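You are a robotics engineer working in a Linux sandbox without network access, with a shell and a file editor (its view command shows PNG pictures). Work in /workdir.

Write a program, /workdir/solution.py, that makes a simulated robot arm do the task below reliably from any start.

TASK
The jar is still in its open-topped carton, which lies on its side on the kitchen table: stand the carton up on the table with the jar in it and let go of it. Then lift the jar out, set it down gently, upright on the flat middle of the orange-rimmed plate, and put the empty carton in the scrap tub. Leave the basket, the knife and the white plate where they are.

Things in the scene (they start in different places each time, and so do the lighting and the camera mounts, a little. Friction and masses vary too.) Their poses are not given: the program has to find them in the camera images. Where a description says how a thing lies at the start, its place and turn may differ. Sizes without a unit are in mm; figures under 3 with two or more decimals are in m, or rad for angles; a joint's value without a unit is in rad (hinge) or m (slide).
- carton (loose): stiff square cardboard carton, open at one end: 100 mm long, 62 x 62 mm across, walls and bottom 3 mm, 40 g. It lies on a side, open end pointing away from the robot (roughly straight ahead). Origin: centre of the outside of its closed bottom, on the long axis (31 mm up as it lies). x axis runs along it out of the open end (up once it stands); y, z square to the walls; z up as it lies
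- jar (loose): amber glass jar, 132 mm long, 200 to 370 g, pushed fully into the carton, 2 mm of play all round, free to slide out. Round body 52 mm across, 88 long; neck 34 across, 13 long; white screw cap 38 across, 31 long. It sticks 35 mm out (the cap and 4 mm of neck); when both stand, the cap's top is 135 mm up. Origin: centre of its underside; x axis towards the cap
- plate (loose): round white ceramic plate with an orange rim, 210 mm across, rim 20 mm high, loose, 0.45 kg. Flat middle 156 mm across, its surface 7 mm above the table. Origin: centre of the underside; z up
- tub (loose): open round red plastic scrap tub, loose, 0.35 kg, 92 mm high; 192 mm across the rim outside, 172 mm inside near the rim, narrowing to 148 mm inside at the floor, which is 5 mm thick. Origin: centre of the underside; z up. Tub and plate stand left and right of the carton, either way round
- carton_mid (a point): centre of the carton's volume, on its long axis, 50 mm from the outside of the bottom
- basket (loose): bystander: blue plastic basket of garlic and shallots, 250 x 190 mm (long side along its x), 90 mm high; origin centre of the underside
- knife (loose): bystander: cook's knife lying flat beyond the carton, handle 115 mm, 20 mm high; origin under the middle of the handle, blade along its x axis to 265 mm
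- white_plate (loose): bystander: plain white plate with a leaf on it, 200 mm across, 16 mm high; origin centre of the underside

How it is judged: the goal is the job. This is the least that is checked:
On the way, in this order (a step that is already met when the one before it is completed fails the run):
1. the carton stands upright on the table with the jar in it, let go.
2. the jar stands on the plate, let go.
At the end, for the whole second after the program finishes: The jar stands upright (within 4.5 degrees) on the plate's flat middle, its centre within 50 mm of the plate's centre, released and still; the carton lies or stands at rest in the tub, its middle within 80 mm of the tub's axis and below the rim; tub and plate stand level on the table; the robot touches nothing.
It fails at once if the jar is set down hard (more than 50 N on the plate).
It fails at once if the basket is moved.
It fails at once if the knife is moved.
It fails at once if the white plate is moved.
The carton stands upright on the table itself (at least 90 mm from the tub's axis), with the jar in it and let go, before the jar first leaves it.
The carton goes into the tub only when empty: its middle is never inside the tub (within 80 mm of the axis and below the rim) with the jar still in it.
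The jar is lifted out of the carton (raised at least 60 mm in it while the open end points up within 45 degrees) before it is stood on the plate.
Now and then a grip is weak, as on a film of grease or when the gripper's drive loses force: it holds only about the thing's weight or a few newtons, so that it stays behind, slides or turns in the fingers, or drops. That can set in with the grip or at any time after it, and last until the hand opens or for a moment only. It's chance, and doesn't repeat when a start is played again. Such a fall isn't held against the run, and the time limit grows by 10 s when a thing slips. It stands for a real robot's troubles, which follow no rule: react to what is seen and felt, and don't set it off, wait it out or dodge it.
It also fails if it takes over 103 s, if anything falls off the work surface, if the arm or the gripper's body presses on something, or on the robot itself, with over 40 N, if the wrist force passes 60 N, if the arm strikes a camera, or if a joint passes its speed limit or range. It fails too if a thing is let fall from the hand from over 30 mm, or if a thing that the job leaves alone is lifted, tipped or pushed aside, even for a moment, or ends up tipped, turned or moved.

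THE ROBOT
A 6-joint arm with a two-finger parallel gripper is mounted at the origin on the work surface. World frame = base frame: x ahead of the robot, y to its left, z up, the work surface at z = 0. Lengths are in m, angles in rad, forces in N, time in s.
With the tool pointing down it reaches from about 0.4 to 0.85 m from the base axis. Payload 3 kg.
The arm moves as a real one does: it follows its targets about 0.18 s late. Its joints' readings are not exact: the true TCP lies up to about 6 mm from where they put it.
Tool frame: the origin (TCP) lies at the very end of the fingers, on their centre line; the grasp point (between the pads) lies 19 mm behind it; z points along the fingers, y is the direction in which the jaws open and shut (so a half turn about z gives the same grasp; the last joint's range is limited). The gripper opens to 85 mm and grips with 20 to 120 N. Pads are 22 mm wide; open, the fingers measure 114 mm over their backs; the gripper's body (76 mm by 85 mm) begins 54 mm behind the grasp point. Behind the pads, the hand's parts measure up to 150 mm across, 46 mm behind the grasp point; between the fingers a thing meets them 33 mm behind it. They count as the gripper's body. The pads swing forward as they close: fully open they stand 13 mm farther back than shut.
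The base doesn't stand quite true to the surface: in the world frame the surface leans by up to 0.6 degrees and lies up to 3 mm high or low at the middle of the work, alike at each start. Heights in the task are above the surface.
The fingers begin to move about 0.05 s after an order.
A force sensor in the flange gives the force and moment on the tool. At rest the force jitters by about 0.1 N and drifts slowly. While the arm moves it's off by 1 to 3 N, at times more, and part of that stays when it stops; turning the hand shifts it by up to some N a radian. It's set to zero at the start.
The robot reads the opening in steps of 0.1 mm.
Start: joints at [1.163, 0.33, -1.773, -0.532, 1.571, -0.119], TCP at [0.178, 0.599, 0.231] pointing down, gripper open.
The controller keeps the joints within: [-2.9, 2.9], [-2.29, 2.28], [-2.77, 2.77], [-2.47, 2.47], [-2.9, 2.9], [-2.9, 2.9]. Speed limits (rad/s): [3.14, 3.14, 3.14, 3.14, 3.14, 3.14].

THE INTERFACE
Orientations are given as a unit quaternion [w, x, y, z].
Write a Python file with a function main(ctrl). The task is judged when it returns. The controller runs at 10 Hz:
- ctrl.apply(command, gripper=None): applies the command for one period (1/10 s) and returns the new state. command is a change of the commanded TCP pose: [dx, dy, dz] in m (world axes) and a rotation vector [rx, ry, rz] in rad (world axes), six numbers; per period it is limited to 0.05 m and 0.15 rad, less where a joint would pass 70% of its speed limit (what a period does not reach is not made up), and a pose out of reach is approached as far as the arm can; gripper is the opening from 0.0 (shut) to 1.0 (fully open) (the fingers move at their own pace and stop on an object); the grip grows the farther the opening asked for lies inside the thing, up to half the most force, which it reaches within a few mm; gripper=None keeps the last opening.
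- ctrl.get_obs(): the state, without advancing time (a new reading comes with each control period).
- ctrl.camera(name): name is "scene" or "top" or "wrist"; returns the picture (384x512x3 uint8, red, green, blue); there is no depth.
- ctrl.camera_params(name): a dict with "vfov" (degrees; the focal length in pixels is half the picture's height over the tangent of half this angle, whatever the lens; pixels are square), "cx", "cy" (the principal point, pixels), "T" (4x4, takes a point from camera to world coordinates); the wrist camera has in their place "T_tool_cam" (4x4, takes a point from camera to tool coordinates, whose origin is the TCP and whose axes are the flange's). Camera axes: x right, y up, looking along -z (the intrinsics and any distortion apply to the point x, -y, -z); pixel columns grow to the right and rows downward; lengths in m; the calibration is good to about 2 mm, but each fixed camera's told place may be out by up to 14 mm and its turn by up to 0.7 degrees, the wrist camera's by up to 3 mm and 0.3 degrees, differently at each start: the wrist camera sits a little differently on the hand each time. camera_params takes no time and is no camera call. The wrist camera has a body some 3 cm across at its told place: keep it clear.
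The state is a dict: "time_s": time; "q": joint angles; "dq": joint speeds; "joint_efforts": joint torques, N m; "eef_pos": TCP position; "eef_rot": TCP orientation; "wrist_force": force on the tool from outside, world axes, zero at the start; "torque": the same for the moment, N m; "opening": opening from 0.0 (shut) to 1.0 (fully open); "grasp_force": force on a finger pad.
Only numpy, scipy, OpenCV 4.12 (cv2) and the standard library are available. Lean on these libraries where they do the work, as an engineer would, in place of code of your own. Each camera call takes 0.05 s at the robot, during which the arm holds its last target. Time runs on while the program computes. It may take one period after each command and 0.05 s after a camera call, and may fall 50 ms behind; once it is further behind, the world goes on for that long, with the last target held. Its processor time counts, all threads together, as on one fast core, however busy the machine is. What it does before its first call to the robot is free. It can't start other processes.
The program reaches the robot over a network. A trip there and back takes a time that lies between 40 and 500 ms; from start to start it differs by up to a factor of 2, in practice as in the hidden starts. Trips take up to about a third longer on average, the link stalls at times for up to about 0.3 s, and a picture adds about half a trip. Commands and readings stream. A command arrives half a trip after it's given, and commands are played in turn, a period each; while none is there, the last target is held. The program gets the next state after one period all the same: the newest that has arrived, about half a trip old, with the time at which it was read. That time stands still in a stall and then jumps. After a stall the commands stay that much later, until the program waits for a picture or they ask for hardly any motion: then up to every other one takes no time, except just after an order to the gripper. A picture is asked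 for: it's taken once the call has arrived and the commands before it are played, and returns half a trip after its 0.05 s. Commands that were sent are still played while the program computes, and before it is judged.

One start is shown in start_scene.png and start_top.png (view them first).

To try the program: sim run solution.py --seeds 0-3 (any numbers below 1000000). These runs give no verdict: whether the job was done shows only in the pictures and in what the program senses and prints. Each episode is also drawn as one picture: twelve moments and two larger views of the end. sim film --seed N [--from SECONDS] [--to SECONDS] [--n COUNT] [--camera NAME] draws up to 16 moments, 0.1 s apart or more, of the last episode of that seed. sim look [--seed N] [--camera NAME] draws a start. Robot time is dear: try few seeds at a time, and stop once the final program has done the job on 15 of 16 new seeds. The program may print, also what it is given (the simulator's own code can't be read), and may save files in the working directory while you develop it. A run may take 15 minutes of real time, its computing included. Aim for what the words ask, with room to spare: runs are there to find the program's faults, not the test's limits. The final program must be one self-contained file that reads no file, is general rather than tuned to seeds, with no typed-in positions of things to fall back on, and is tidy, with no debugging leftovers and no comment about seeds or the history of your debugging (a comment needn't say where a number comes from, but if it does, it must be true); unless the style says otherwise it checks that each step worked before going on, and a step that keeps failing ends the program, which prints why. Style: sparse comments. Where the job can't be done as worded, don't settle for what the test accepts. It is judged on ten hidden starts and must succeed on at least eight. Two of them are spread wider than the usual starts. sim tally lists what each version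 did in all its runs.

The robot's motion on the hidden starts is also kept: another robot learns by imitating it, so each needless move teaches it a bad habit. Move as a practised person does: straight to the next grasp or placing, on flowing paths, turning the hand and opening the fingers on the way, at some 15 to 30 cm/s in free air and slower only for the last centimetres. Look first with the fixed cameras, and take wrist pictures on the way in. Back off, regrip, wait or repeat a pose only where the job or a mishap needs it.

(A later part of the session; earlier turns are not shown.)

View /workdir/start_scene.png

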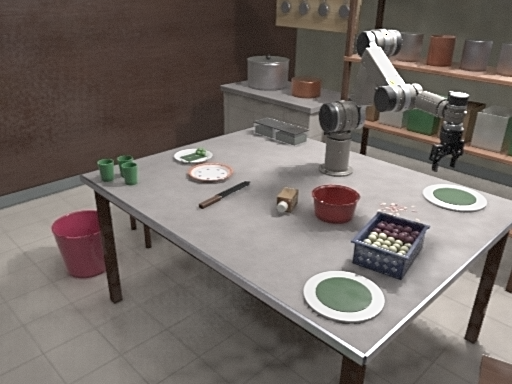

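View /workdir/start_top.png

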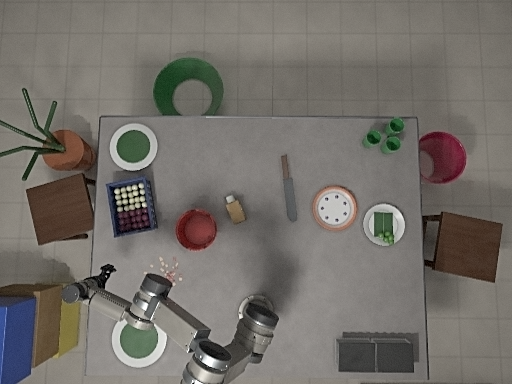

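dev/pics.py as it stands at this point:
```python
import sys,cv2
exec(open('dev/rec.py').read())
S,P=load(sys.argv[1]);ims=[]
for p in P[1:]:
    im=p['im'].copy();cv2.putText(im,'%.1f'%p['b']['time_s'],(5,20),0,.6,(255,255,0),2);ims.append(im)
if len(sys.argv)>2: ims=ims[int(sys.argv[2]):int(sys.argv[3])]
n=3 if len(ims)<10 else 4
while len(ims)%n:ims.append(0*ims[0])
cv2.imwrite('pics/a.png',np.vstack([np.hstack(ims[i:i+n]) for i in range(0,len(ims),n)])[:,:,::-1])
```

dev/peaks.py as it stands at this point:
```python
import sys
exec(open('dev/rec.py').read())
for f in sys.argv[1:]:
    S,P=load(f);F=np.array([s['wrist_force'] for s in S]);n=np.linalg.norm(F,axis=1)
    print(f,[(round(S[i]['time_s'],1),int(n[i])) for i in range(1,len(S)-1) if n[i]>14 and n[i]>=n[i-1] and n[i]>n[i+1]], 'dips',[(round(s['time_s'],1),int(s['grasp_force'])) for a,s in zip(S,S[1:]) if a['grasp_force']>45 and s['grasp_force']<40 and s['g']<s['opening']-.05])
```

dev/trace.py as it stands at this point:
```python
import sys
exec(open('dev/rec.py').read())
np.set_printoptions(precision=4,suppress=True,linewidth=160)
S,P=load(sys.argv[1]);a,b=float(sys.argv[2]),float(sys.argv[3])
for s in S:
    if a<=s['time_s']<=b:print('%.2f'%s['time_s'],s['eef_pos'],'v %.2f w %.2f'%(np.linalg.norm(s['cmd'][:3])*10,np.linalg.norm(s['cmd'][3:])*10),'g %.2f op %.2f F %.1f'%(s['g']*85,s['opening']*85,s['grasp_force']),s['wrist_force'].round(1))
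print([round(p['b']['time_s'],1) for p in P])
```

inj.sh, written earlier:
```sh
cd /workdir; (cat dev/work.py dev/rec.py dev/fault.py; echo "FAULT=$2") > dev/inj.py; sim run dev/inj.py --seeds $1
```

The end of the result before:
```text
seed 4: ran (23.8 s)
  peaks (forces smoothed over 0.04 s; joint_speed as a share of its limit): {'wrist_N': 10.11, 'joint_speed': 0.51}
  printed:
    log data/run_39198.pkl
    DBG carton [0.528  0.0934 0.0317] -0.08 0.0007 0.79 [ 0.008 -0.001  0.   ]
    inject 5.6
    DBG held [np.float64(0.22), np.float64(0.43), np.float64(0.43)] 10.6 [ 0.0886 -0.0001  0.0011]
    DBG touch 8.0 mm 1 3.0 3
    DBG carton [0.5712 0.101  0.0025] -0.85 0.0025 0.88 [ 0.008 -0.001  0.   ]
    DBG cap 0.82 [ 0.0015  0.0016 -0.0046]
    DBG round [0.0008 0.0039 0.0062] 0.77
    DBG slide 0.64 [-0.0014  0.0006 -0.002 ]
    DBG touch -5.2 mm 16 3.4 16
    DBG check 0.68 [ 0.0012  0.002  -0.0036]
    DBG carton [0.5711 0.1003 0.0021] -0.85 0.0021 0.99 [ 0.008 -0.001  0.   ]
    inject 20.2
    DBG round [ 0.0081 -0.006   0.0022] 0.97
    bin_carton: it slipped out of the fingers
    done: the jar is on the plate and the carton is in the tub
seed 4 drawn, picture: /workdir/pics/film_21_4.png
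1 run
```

```bash
cd /workdir; python3 dev/pics.py data/run_39198.pkl; cp pics/a.png pics/b.png; sh dev/inj.sh 21,23 "[(2,12,4,4)]"
```

View /workdir/pics/b.png

```text
seed 21: ran (53.88 s, 0.34 s of it while the program computed)
  peaks (forces smoothed over 0.04 s; joint_speed as a share of its limit): {'wrist_N': 17.75, 'joint_speed': 0.52}
  printed:
    log data/run_42504.pkl
    DBG carton [0.5381 0.0066 0.0333] -0.28 0.0023 0.17 [-0.009 -0.014  0.   ]
    DBG held [np.float64(0.39), np.float64(0.39), np.float64(0.22)] 8.8 [ 0.0713 -0.0005 -0.0056]
    DBG touch 7.9 mm 6 3.7 16
    DBG carton [0.5812 0.0633 0.0071] -1.07 0.0071 0.83 [-0.009 -0.014  0.   ]
    DBG cap 0.57 [0.0008 0.0004 0.0003]
    inject 12.9
    move_jar: it slipped out of the fingers
    DBG jar [0.54, 0.44, 0.93, 0.76]
    DBG jar [0.89, 0.58]
    DBG touch -12.2 mm 43 -15.5 15
    DBG jar [0.88, 0.58]
    move_jar: the jar is not where it was expected
    DBG jar [0.86, 0.53]
    DBG jar [0.84, 0.6]
    DBG touch 11.3 mm 3 5.6 31
    DBG jar [0.45, 0.68]
    DBG cap 0.47 [-0.0005 -0.0007 -0.0003]
    DBG round [-0.0001 -0.0006  0.0079] 0.79
    DBG slide 0.91 [ 0.0033  0.0004 -0.0068]
    DBG touch -0.5 mm 32 6.3 16
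    DBG check 0.72 [ 0.0003 -0.0002 -0.0052]
    DBG carton [0.5807 0.0645 0.0056] 0.51 0.0056 0.99 [-0.009 -0.014  0.   ]
    DBG round [-0.0024 -0.0016  0.0067] 0.67
    DBG touch -1.0 mm 11 5.0 16
    done: the jar is on the plate and the carton is in the tub
seed 23: ran (40.52 s, 0.05 s of it while the program computed)
  peaks (forces smoothed over 0.04 s; joint_speed as a share of its limit): {'wrist_N': 22.01, 'joint_speed': 0.52}
  printed:
    log data/run_41499.pkl
    DBG carton [0.5783 0.0268 0.0371] 0.04 0.0061 0.88 [0.003 0.012 0.   ]
    DBG held [np.float64(0.47)] 0.4 [ 0.0719  0.0001 -0.0067]
    DBG touch -0.4 mm 16 3.8 15
    DBG carton [0.6301 0.0581 0.0084] -1.01 0.0084 0.93 [0.003 0.012 0.   ]
    DBG cap 1.0 [ 0.0028  0.0002 -0.0053]
    inject 13.9
    move_jar: it slipped out of the fingers
    DBG jar [0.86, 0.8]
    DBG jar [0.65, 0.49, 0.39, 0.25]
    DBG touch 8.8 mm 10 2.8 22
    DBG jar [0.46, 0.69]
    DBG cap 0.68 [-0.0003 -0.0001 -0.0069]
    DBG round [ 0.0055 -0.0016  0.0098] 0.79
    DBG slide 0.95 [ 0.0013 -0.001   0.0002]
    DBG touch -1.8 mm 11 3.8 17
    DBG check 0.67 [ 0.     -0.0007 -0.0057]
    DBG carton [0.6321 0.0601 0.0069] -1.01 0.0069 1.0 [0.003 0.012 0.   ]
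    DBG round [-0.0053  0.0023  0.0084] 0.66
    DBG touch -1.6 mm 12 5.6 16
    done: the jar is on the plate and the carton is in the tub
seed 21 drawn, picture: /workdir/pics/film_23_21.png
seed 23 drawn, picture: /workdir/pics/film_23_23.png
2 run
```

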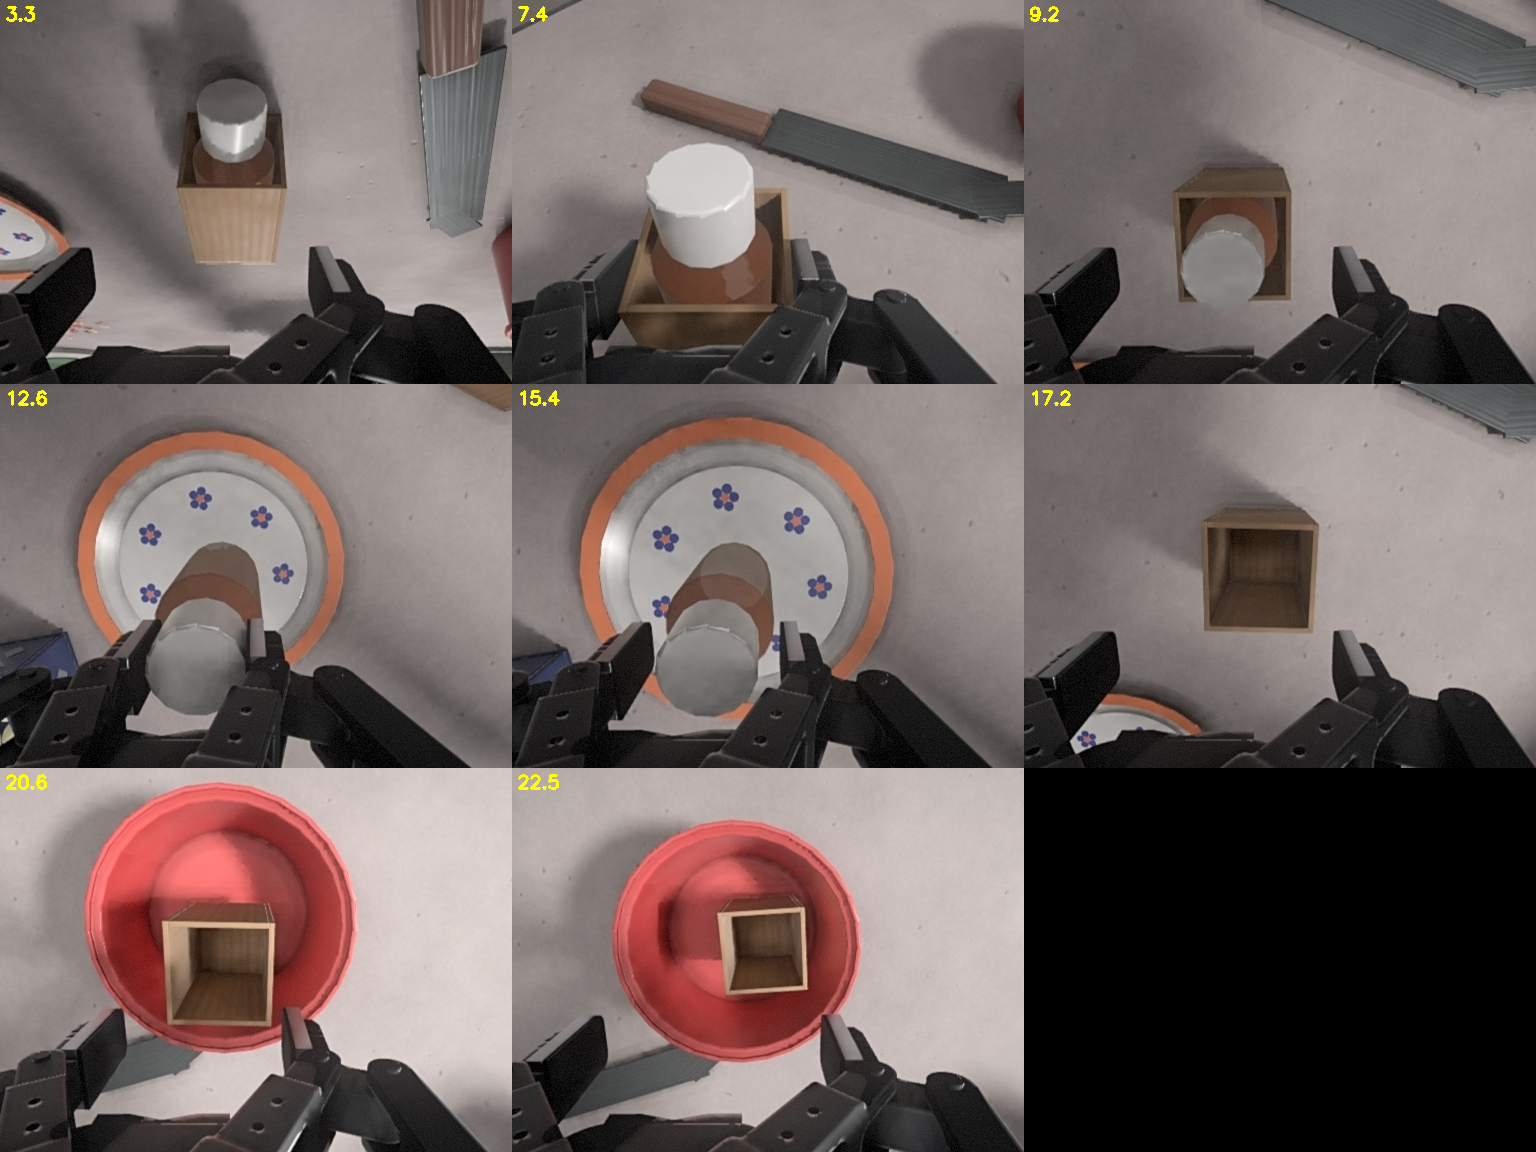

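```bash
cd /workdir; python3 dev/pics.py data/run_42504.pkl 0 12; cp pics/a.png pics/b.png; python3 dev/pics.py data/run_41499.pkl 2 8; python3 dev/peaks.py data/run_42504.pkl; python3 dev/trace.py data/run_42504.pkl 17 28 | awk 'NR%3==0'
```

View /workdir/pics/b.png

View /workdir/pics/a.png

```text
data/run_42504.pkl [(20.0, 16), (20.3, 14), (31.1, 18), (31.3, 17), (51.2, 14)] dips []
17.23 [ 0.5384 -0.0327  0.0719] v 0.12 w 0.00 g 85.00 op 85.03 F 0.0 [-0.4 -1.4  1.1]
17.52 [ 0.5412 -0.0478  0.0371] v 0.01 w 0.00 g 85.00 op 85.03 F 0.0 [-0.8 -2.6  0.6]
17.83 [ 0.5449 -0.0565  0.0235] v 0.01 w 0.00 g 40.00 op 70.59 F 0.0 [-1.8 -2.1  0.6]
18.12 [ 0.546  -0.0576  0.024 ] v 0.01 w 0.00 g 40.00 op 49.68 F 61.2 [-2.2 -2.1  8.8]
18.43 [ 0.5466 -0.0573  0.0255] v 0.10 w 0.57 g 37.68 op 49.68 F 62.5 [-1.4 -1.6 -3.6]
18.71 [ 0.5479 -0.0564  0.047 ] v 0.07 w 1.21 g 37.68 op 49.68 F 62.5 [-1.3 -1.3 -2.6]
19.02 [ 0.5372 -0.0485  0.0646] v 0.05 w 1.21 g 37.68 op 49.68 F 62.6 [ 0.3 -2.1 -2.1]
19.32 [ 0.531  -0.0418  0.0797] v 0.03 w 1.17 g 37.68 op 49.68 F 63.8 [-1.2 -3.8  1. ]
19.62 [ 0.5268 -0.0381  0.0928] v 0.02 w 0.99 g 37.68 op 49.68 F 65.8 [-0.4 -0.5 11.8]
19.93 [ 0.5228 -0.0352  0.0956] v 0.00 w 0.07 g 37.68 op 49.68 F 67.7 [ 1.8  3.1 15.7]
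20.21 [ 0.52   -0.0348  0.0955] v 0.05 w 0.00 g 50.08 op 50.03 F 52.8 [ 0.6  2.7 13. ]
20.52 [ 0.5178 -0.0336  0.0889] v 0.01 w 0.00 g 50.38 op 50.38 F 42.1 [-0.7  3.  10. ]
20.83 [ 0.5196 -0.0349  0.0824] v 0.00 w 0.00 g 50.66 op 50.74 F 30.7 [-1.7  2.2  5.1]
21.12 [ 0.5189 -0.0345  0.0793] v 0.00 w 0.00 g 50.83 op 50.74 F 28.1 [-0.3  2.2  4.9]
21.43 [ 0.5179 -0.034   0.0775] v 0.01 w 0.00 g 50.83 op 50.97 F 23.1 [-1.6  1.9  3.3]
21.70 [ 0.5177 -0.0344  0.0756] v 0.01 w 0.00 g 50.94 op 50.97 F 20.0 [-2.2  2.4  3.2]
22.03 [ 0.5178 -0.0345  0.0736] v 0.01 w 0.00 g 51.00 op 50.97 F 20.0 [-1.7  1.6  2.5]
22.31 [ 0.5178 -0.0345  0.0718] v 0.01 w 0.00 g 51.04 op 51.09 F 18.2 [-2.   1.7  1.7]
22.62 [ 0.5178 -0.0345  0.0698] v 0.01 w 0.00 g 51.07 op 51.09 F 17.0 [-2.1  1.7  1.8]
22.93 [ 0.5178 -0.0345  0.0678] v 0.01 w 0.00 g 51.09 op 51.09 F 16.3 [-2.1  1.2  1.3]
23.23 [ 0.5176 -0.0346  0.0658] v 0.01 w 0.00 g 51.10 op 51.09 F 15.8 [-2.3  1.7  1.5]
23.53 [ 0.5175 -0.0346  0.0638] v 0.01 w 0.00 g 51.10 op 51.21 F 15.5 [-1.9  1.6  1.8]
23.82 [ 0.5175 -0.0346  0.0618] v 0.01 w 0.00 g 51.11 op 51.21 F 15.3 [-2.   1.5  1.5]
24.13 [ 0.5175 -0.0346  0.0598] v 0.01 w 0.00 g 51.11 op 51.21 F 15.2 [-2.   1.4  1.3]
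24.41 [ 0.5175 -0.0346  0.0579] v 0.01 w 0.00 g 51.11 op 51.21 F 15.2 [-1.8  1.3  0.7]
24.73 [ 0.5175 -0.0346  0.0558] v 0.01 w 0.00 g 51.11 op 51.21 F 15.1 [-2.3  1.2  0.8]
25.02 [ 0.5175 -0.0346  0.0538] v 0.00 w 0.00 g 67.21 op 51.21 F 15.1 [-1.8  1.6  0.9]
25.31 [ 0.5175 -0.0345  0.0536] v 0.13 w 0.18 g 85.00 op 75.17 F 0.0 [-1.7  0.7  0.8]
25.62 [ 0.5174 -0.0385  0.0704] v 0.07 w 1.21 g 85.00 op 85.03 F 0.0 [-1.8  0.2  0. ]
25.92 [ 0.52   -0.0453  0.0996] v 0.07 w 1.25 g 85.00 op 85.03 F 0.0 [-2.3  1.1 -0. ]
26.23 [ 0.5205 -0.0455  0.1204] v 0.07 w 1.27 g 85.00 op 85.03 F 0.0 [-2.  -1.8  1. ]
26.52 [ 0.5219 -0.0456  0.1397] v 0.00 w 0.09 g 85.00 op 85.03 F 0.0 [-1.  -0.1 -0.7]
27.10 [ 0.5203 -0.0447  0.1528] v 0.01 w 0.00 g 85.00 op 85.03 F 0.0 [-1.1 -1.7  0.1]
27.40 [ 0.5206 -0.0446  0.1561] v 0.12 w 0.00 g 85.00 op 85.03 F 0.0 [-0.7 -2.2  0.2]
27.70 [ 0.5182 -0.0439  0.1787] v 0.18 w 0.00 g 85.00 op 85.03 F 0.0 [-0.5 -1.4 -0.5]
[0.2, 3.8, 7.8, 10.7, 14.8, 16.4, 26.8, 28.2, 29.4, 35.6, 38.7, 43.1, 45.5, 48.7, 52.5]
```

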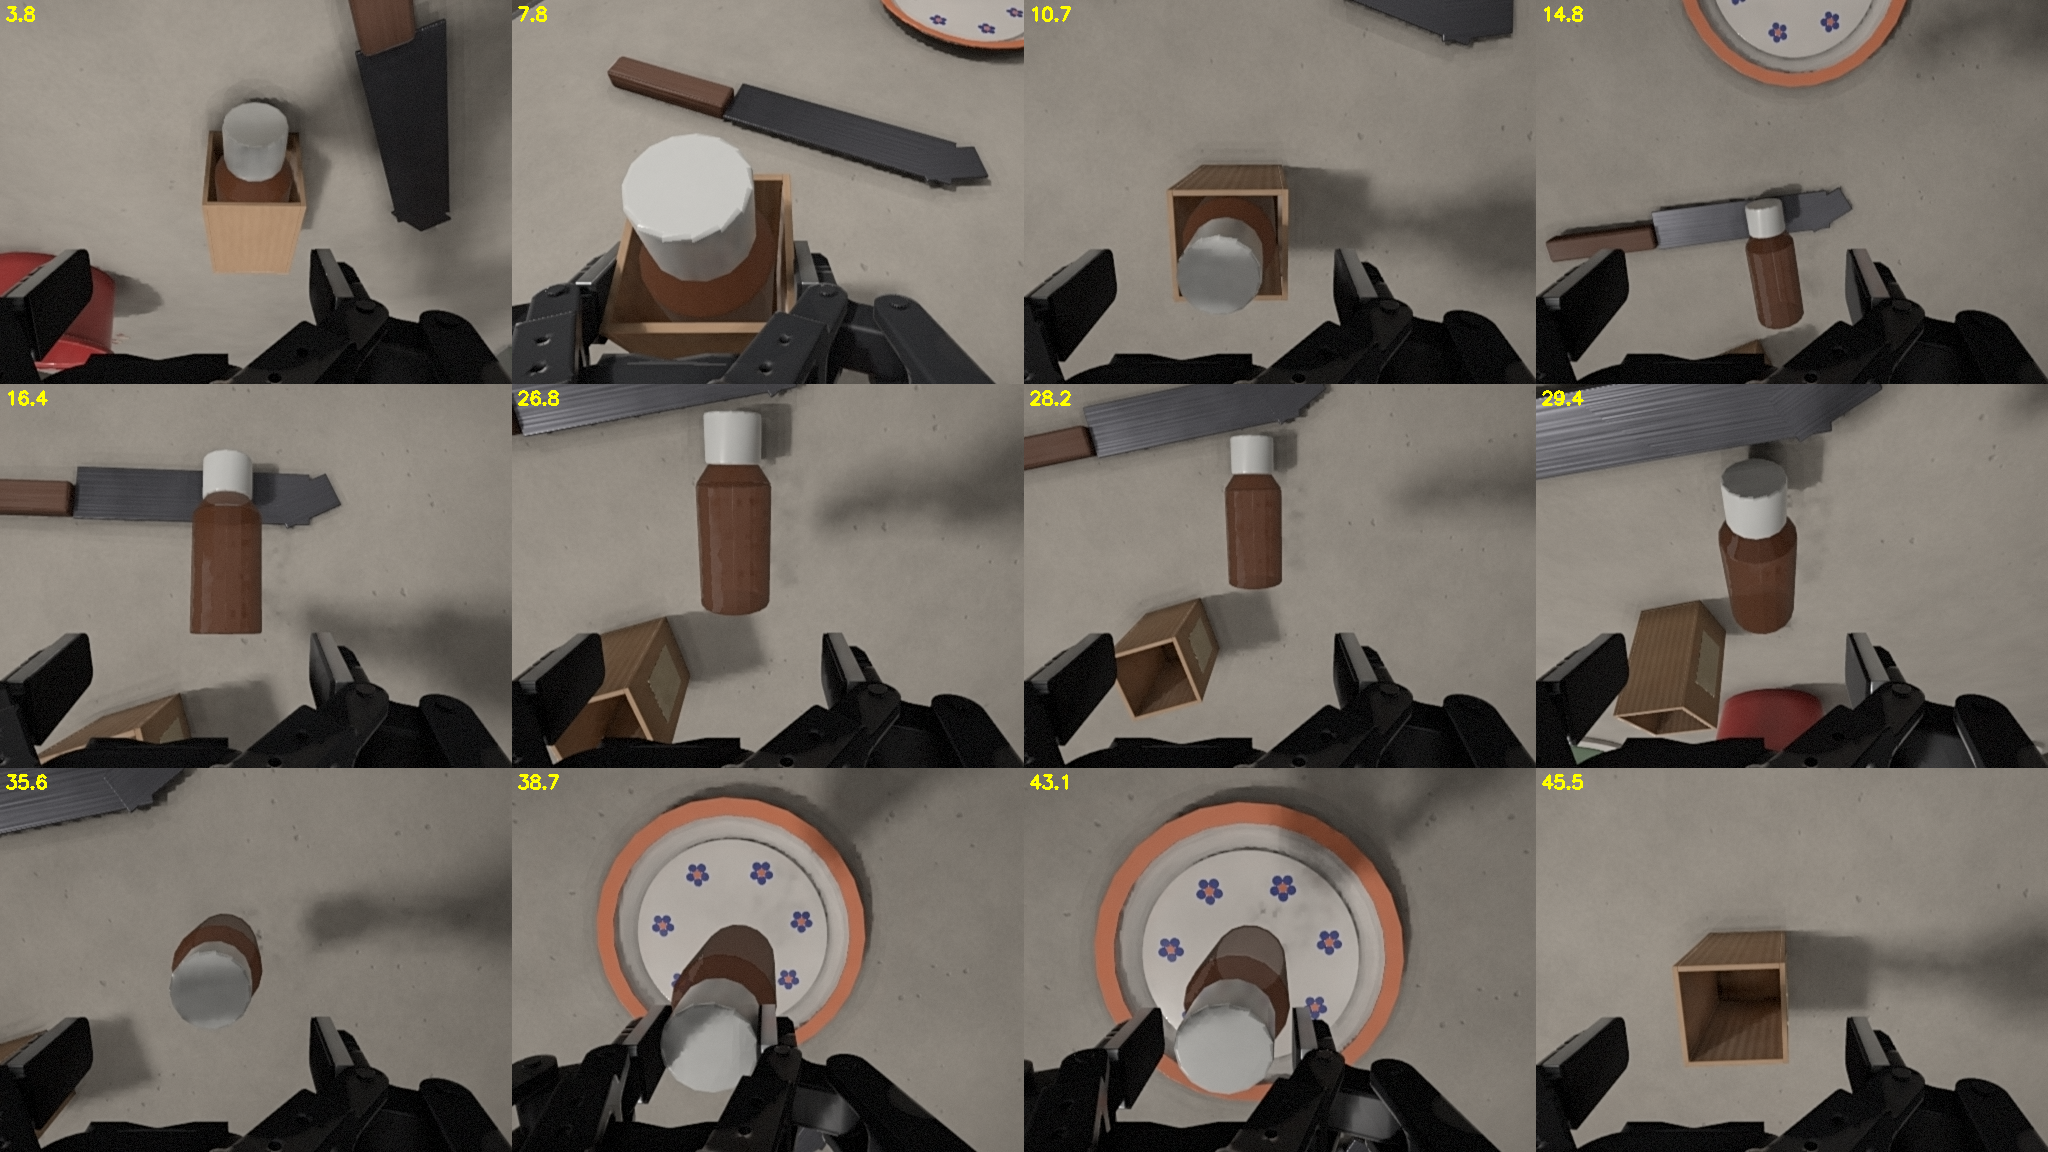

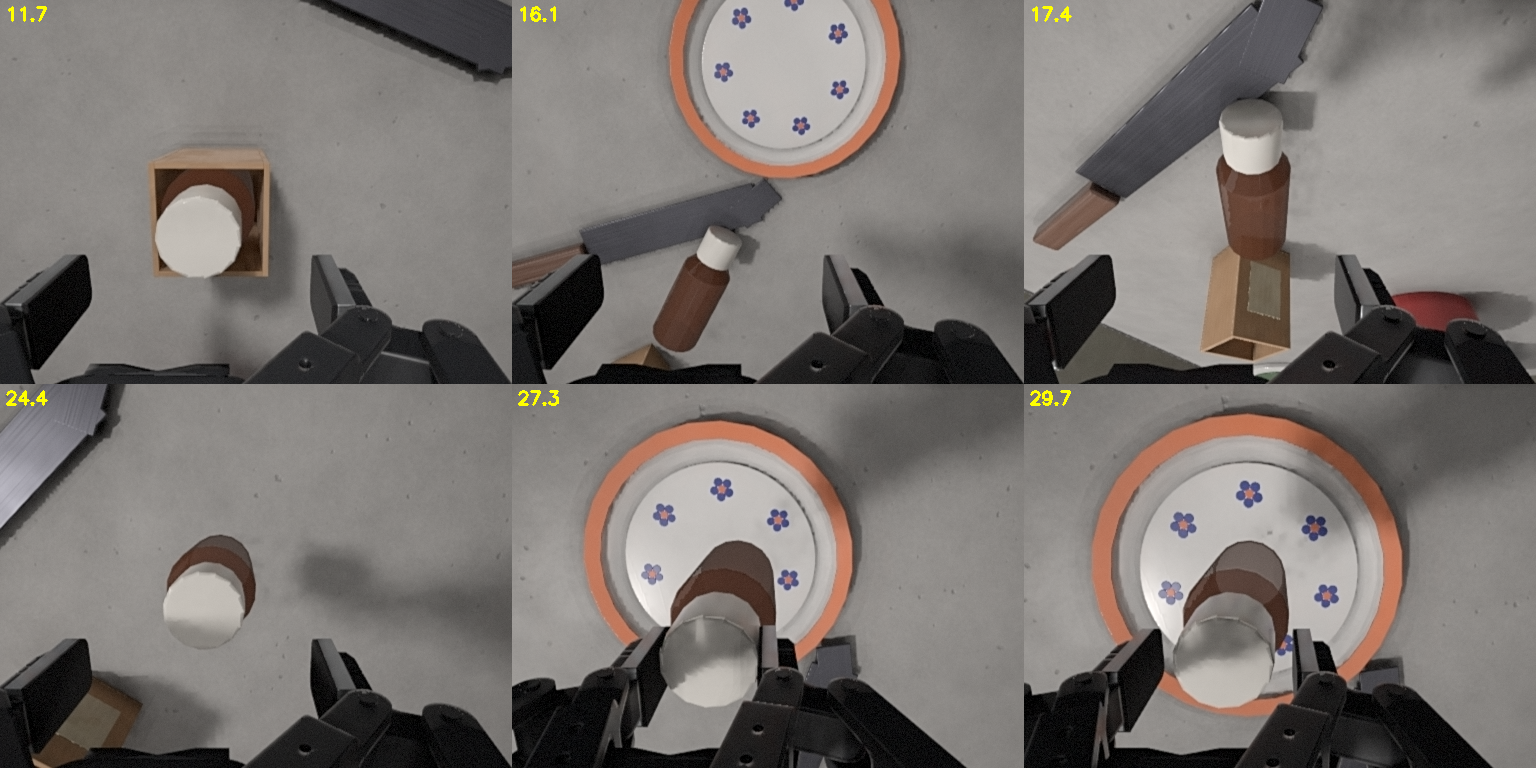

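```bash
cd /workdir; cat > dev/t7.py <<'E'
exec(open('dev/h.py').read());out=[]
MOUTH=CARTON[4:]
for f in sorted(glob.glob('data/run_*.pkl')):
    S,P=load(f)
    k=[i for i,p in enumerate(P) if p['n']=='wrist' and p['b']['grasp_force']>1 and p['b']['opening']>.7 and poses_for(p['b']['q'])[0,2,2]>-.9]
    if not k:continue
    p=P[k[0]];v,im=V(p);H=poses_for(p['b']['q']-PICTURE_AGE*p['b']['dq'])[0]
    a=np.degrees(np.arccos(-H[2,2]));t=min((40,32,24,35) if '41672' in f else (40,32,24),key=lambda t:abs(90-t-a-1.5))
    G=hand_pose(BOX.grasp_point,0,np.radians(t))@pose((0,0,PAD_BACK));pv=H@np.linalg.inv(G)@pose(BOX.grasp_point);N=pv@pose(np.negative(BOX.grasp_point))
    s=f[9:14]+' %d '%t
    for sh,sp in ((CARTON,.2),(MOUTH,.2),(MOUTH,1e-4)):
        ft=v.fit(sh,lambda d:pv@pose(d[:3],0,d[3])@pose(np.negative(BOX.grasp_point)),(.006,.002,.006,sp),(16,8,4,3));D=np.linalg.inv(N)@ft.pose
        s+='| %.2f %5.1f %5.1f %5.1f '%(ft.support,np.degrees(np.arcsin(-D[2,0])),D[0,3]*1e3,(transform(D,BOX.grasp_point)[2]-.009)*1e3)
        if sh is MOUTH and sp>.1:
            draw(im,v,transform(ft.pose,sh))
            for e in v.edges(transform(ft.pose,sh),3,False)[2]:cv2.circle(im,(int(e[0]*2),int(e[1]*2)),2,(255,0,0),-1)
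    print(s);out.append(im[300:760,150:650])
out=out[:12]
cv2.imwrite('pics/a.png',np.vstack([np.hstack(out[i:i+4]) for i in (0,4,8)])[:,:,::-1])
E
python3 dev/t7.py
```

View /workdir/pics/a.png

```text
39198 40 | 0.22   8.5  -4.9  -9.0 | 0.25  12.6  -4.2   5.2 | 0.18   0.0  -0.3  -0.7 
39601 40 | 0.42  -0.2  -8.7   2.1 | 0.40  -0.2  -8.7  -3.9 | 0.40  -0.0  -8.7  -3.8 
40190 40 | 0.44  -1.3  -1.4   1.5 | 0.40  -0.8  -1.3   1.5 | 0.40  -0.0  -1.3   1.6 
40498 32 | 0.44  -1.0  -6.7   1.3 | 0.45  -1.2  -6.5   1.9 | 0.44  -0.0  -6.6   1.7 
40523 40 | 0.43  -0.6  -5.3  -2.2 | 0.40   2.3  -5.7  -3.1 | 0.35   0.0  -5.6  -2.8 
40885 40 | 0.46  -3.3  -3.3   0.2 | 0.41  -3.0  -3.3   0.3 | 0.39  -0.0  -3.1   0.4 
41499 32 | 0.47  -0.4  -2.0  -0.3 | 0.47  -1.8  -1.8   0.4 | 0.47  -0.0  -1.9   0.0 
41561 40 | 0.41  -0.8  -3.3   1.5 | 0.52  -4.5  -2.7   2.1 | 0.47  -0.0  -3.4   4.1 
41672 35 | 0.49  -0.8  -3.4   0.8 | 0.47  -1.5  -3.2   1.1 | 0.46  -0.0  -3.3   1.0 
42261 40 | 0.51  -0.1  -2.1   0.7 | 0.46   0.8  -2.1   0.7 | 0.45  -0.0  -2.0   0.9 
42326 24 | 0.45  -0.0  -2.7  -6.7 | 0.39  -6.4  -0.6  -2.2 | 0.45  -0.0  -2.5  -6.3 
42504 40 | 0.39  -8.8  -3.6   1.2 | 0.36  -3.9  -4.7   1.1 | 0.38  -0.0  -5.1   0.8 
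43083 40 | 0.50  -2.0  -1.6   0.3 | 0.46  -1.2  -1.8   0.0 | 0.44  -0.0  -1.9  -0.1 
43366 40 | 0.43   1.1  -3.5   0.4 | 0.44  -2.6  -3.1   1.1 | 0.41  -0.0  -3.4   0.7
```

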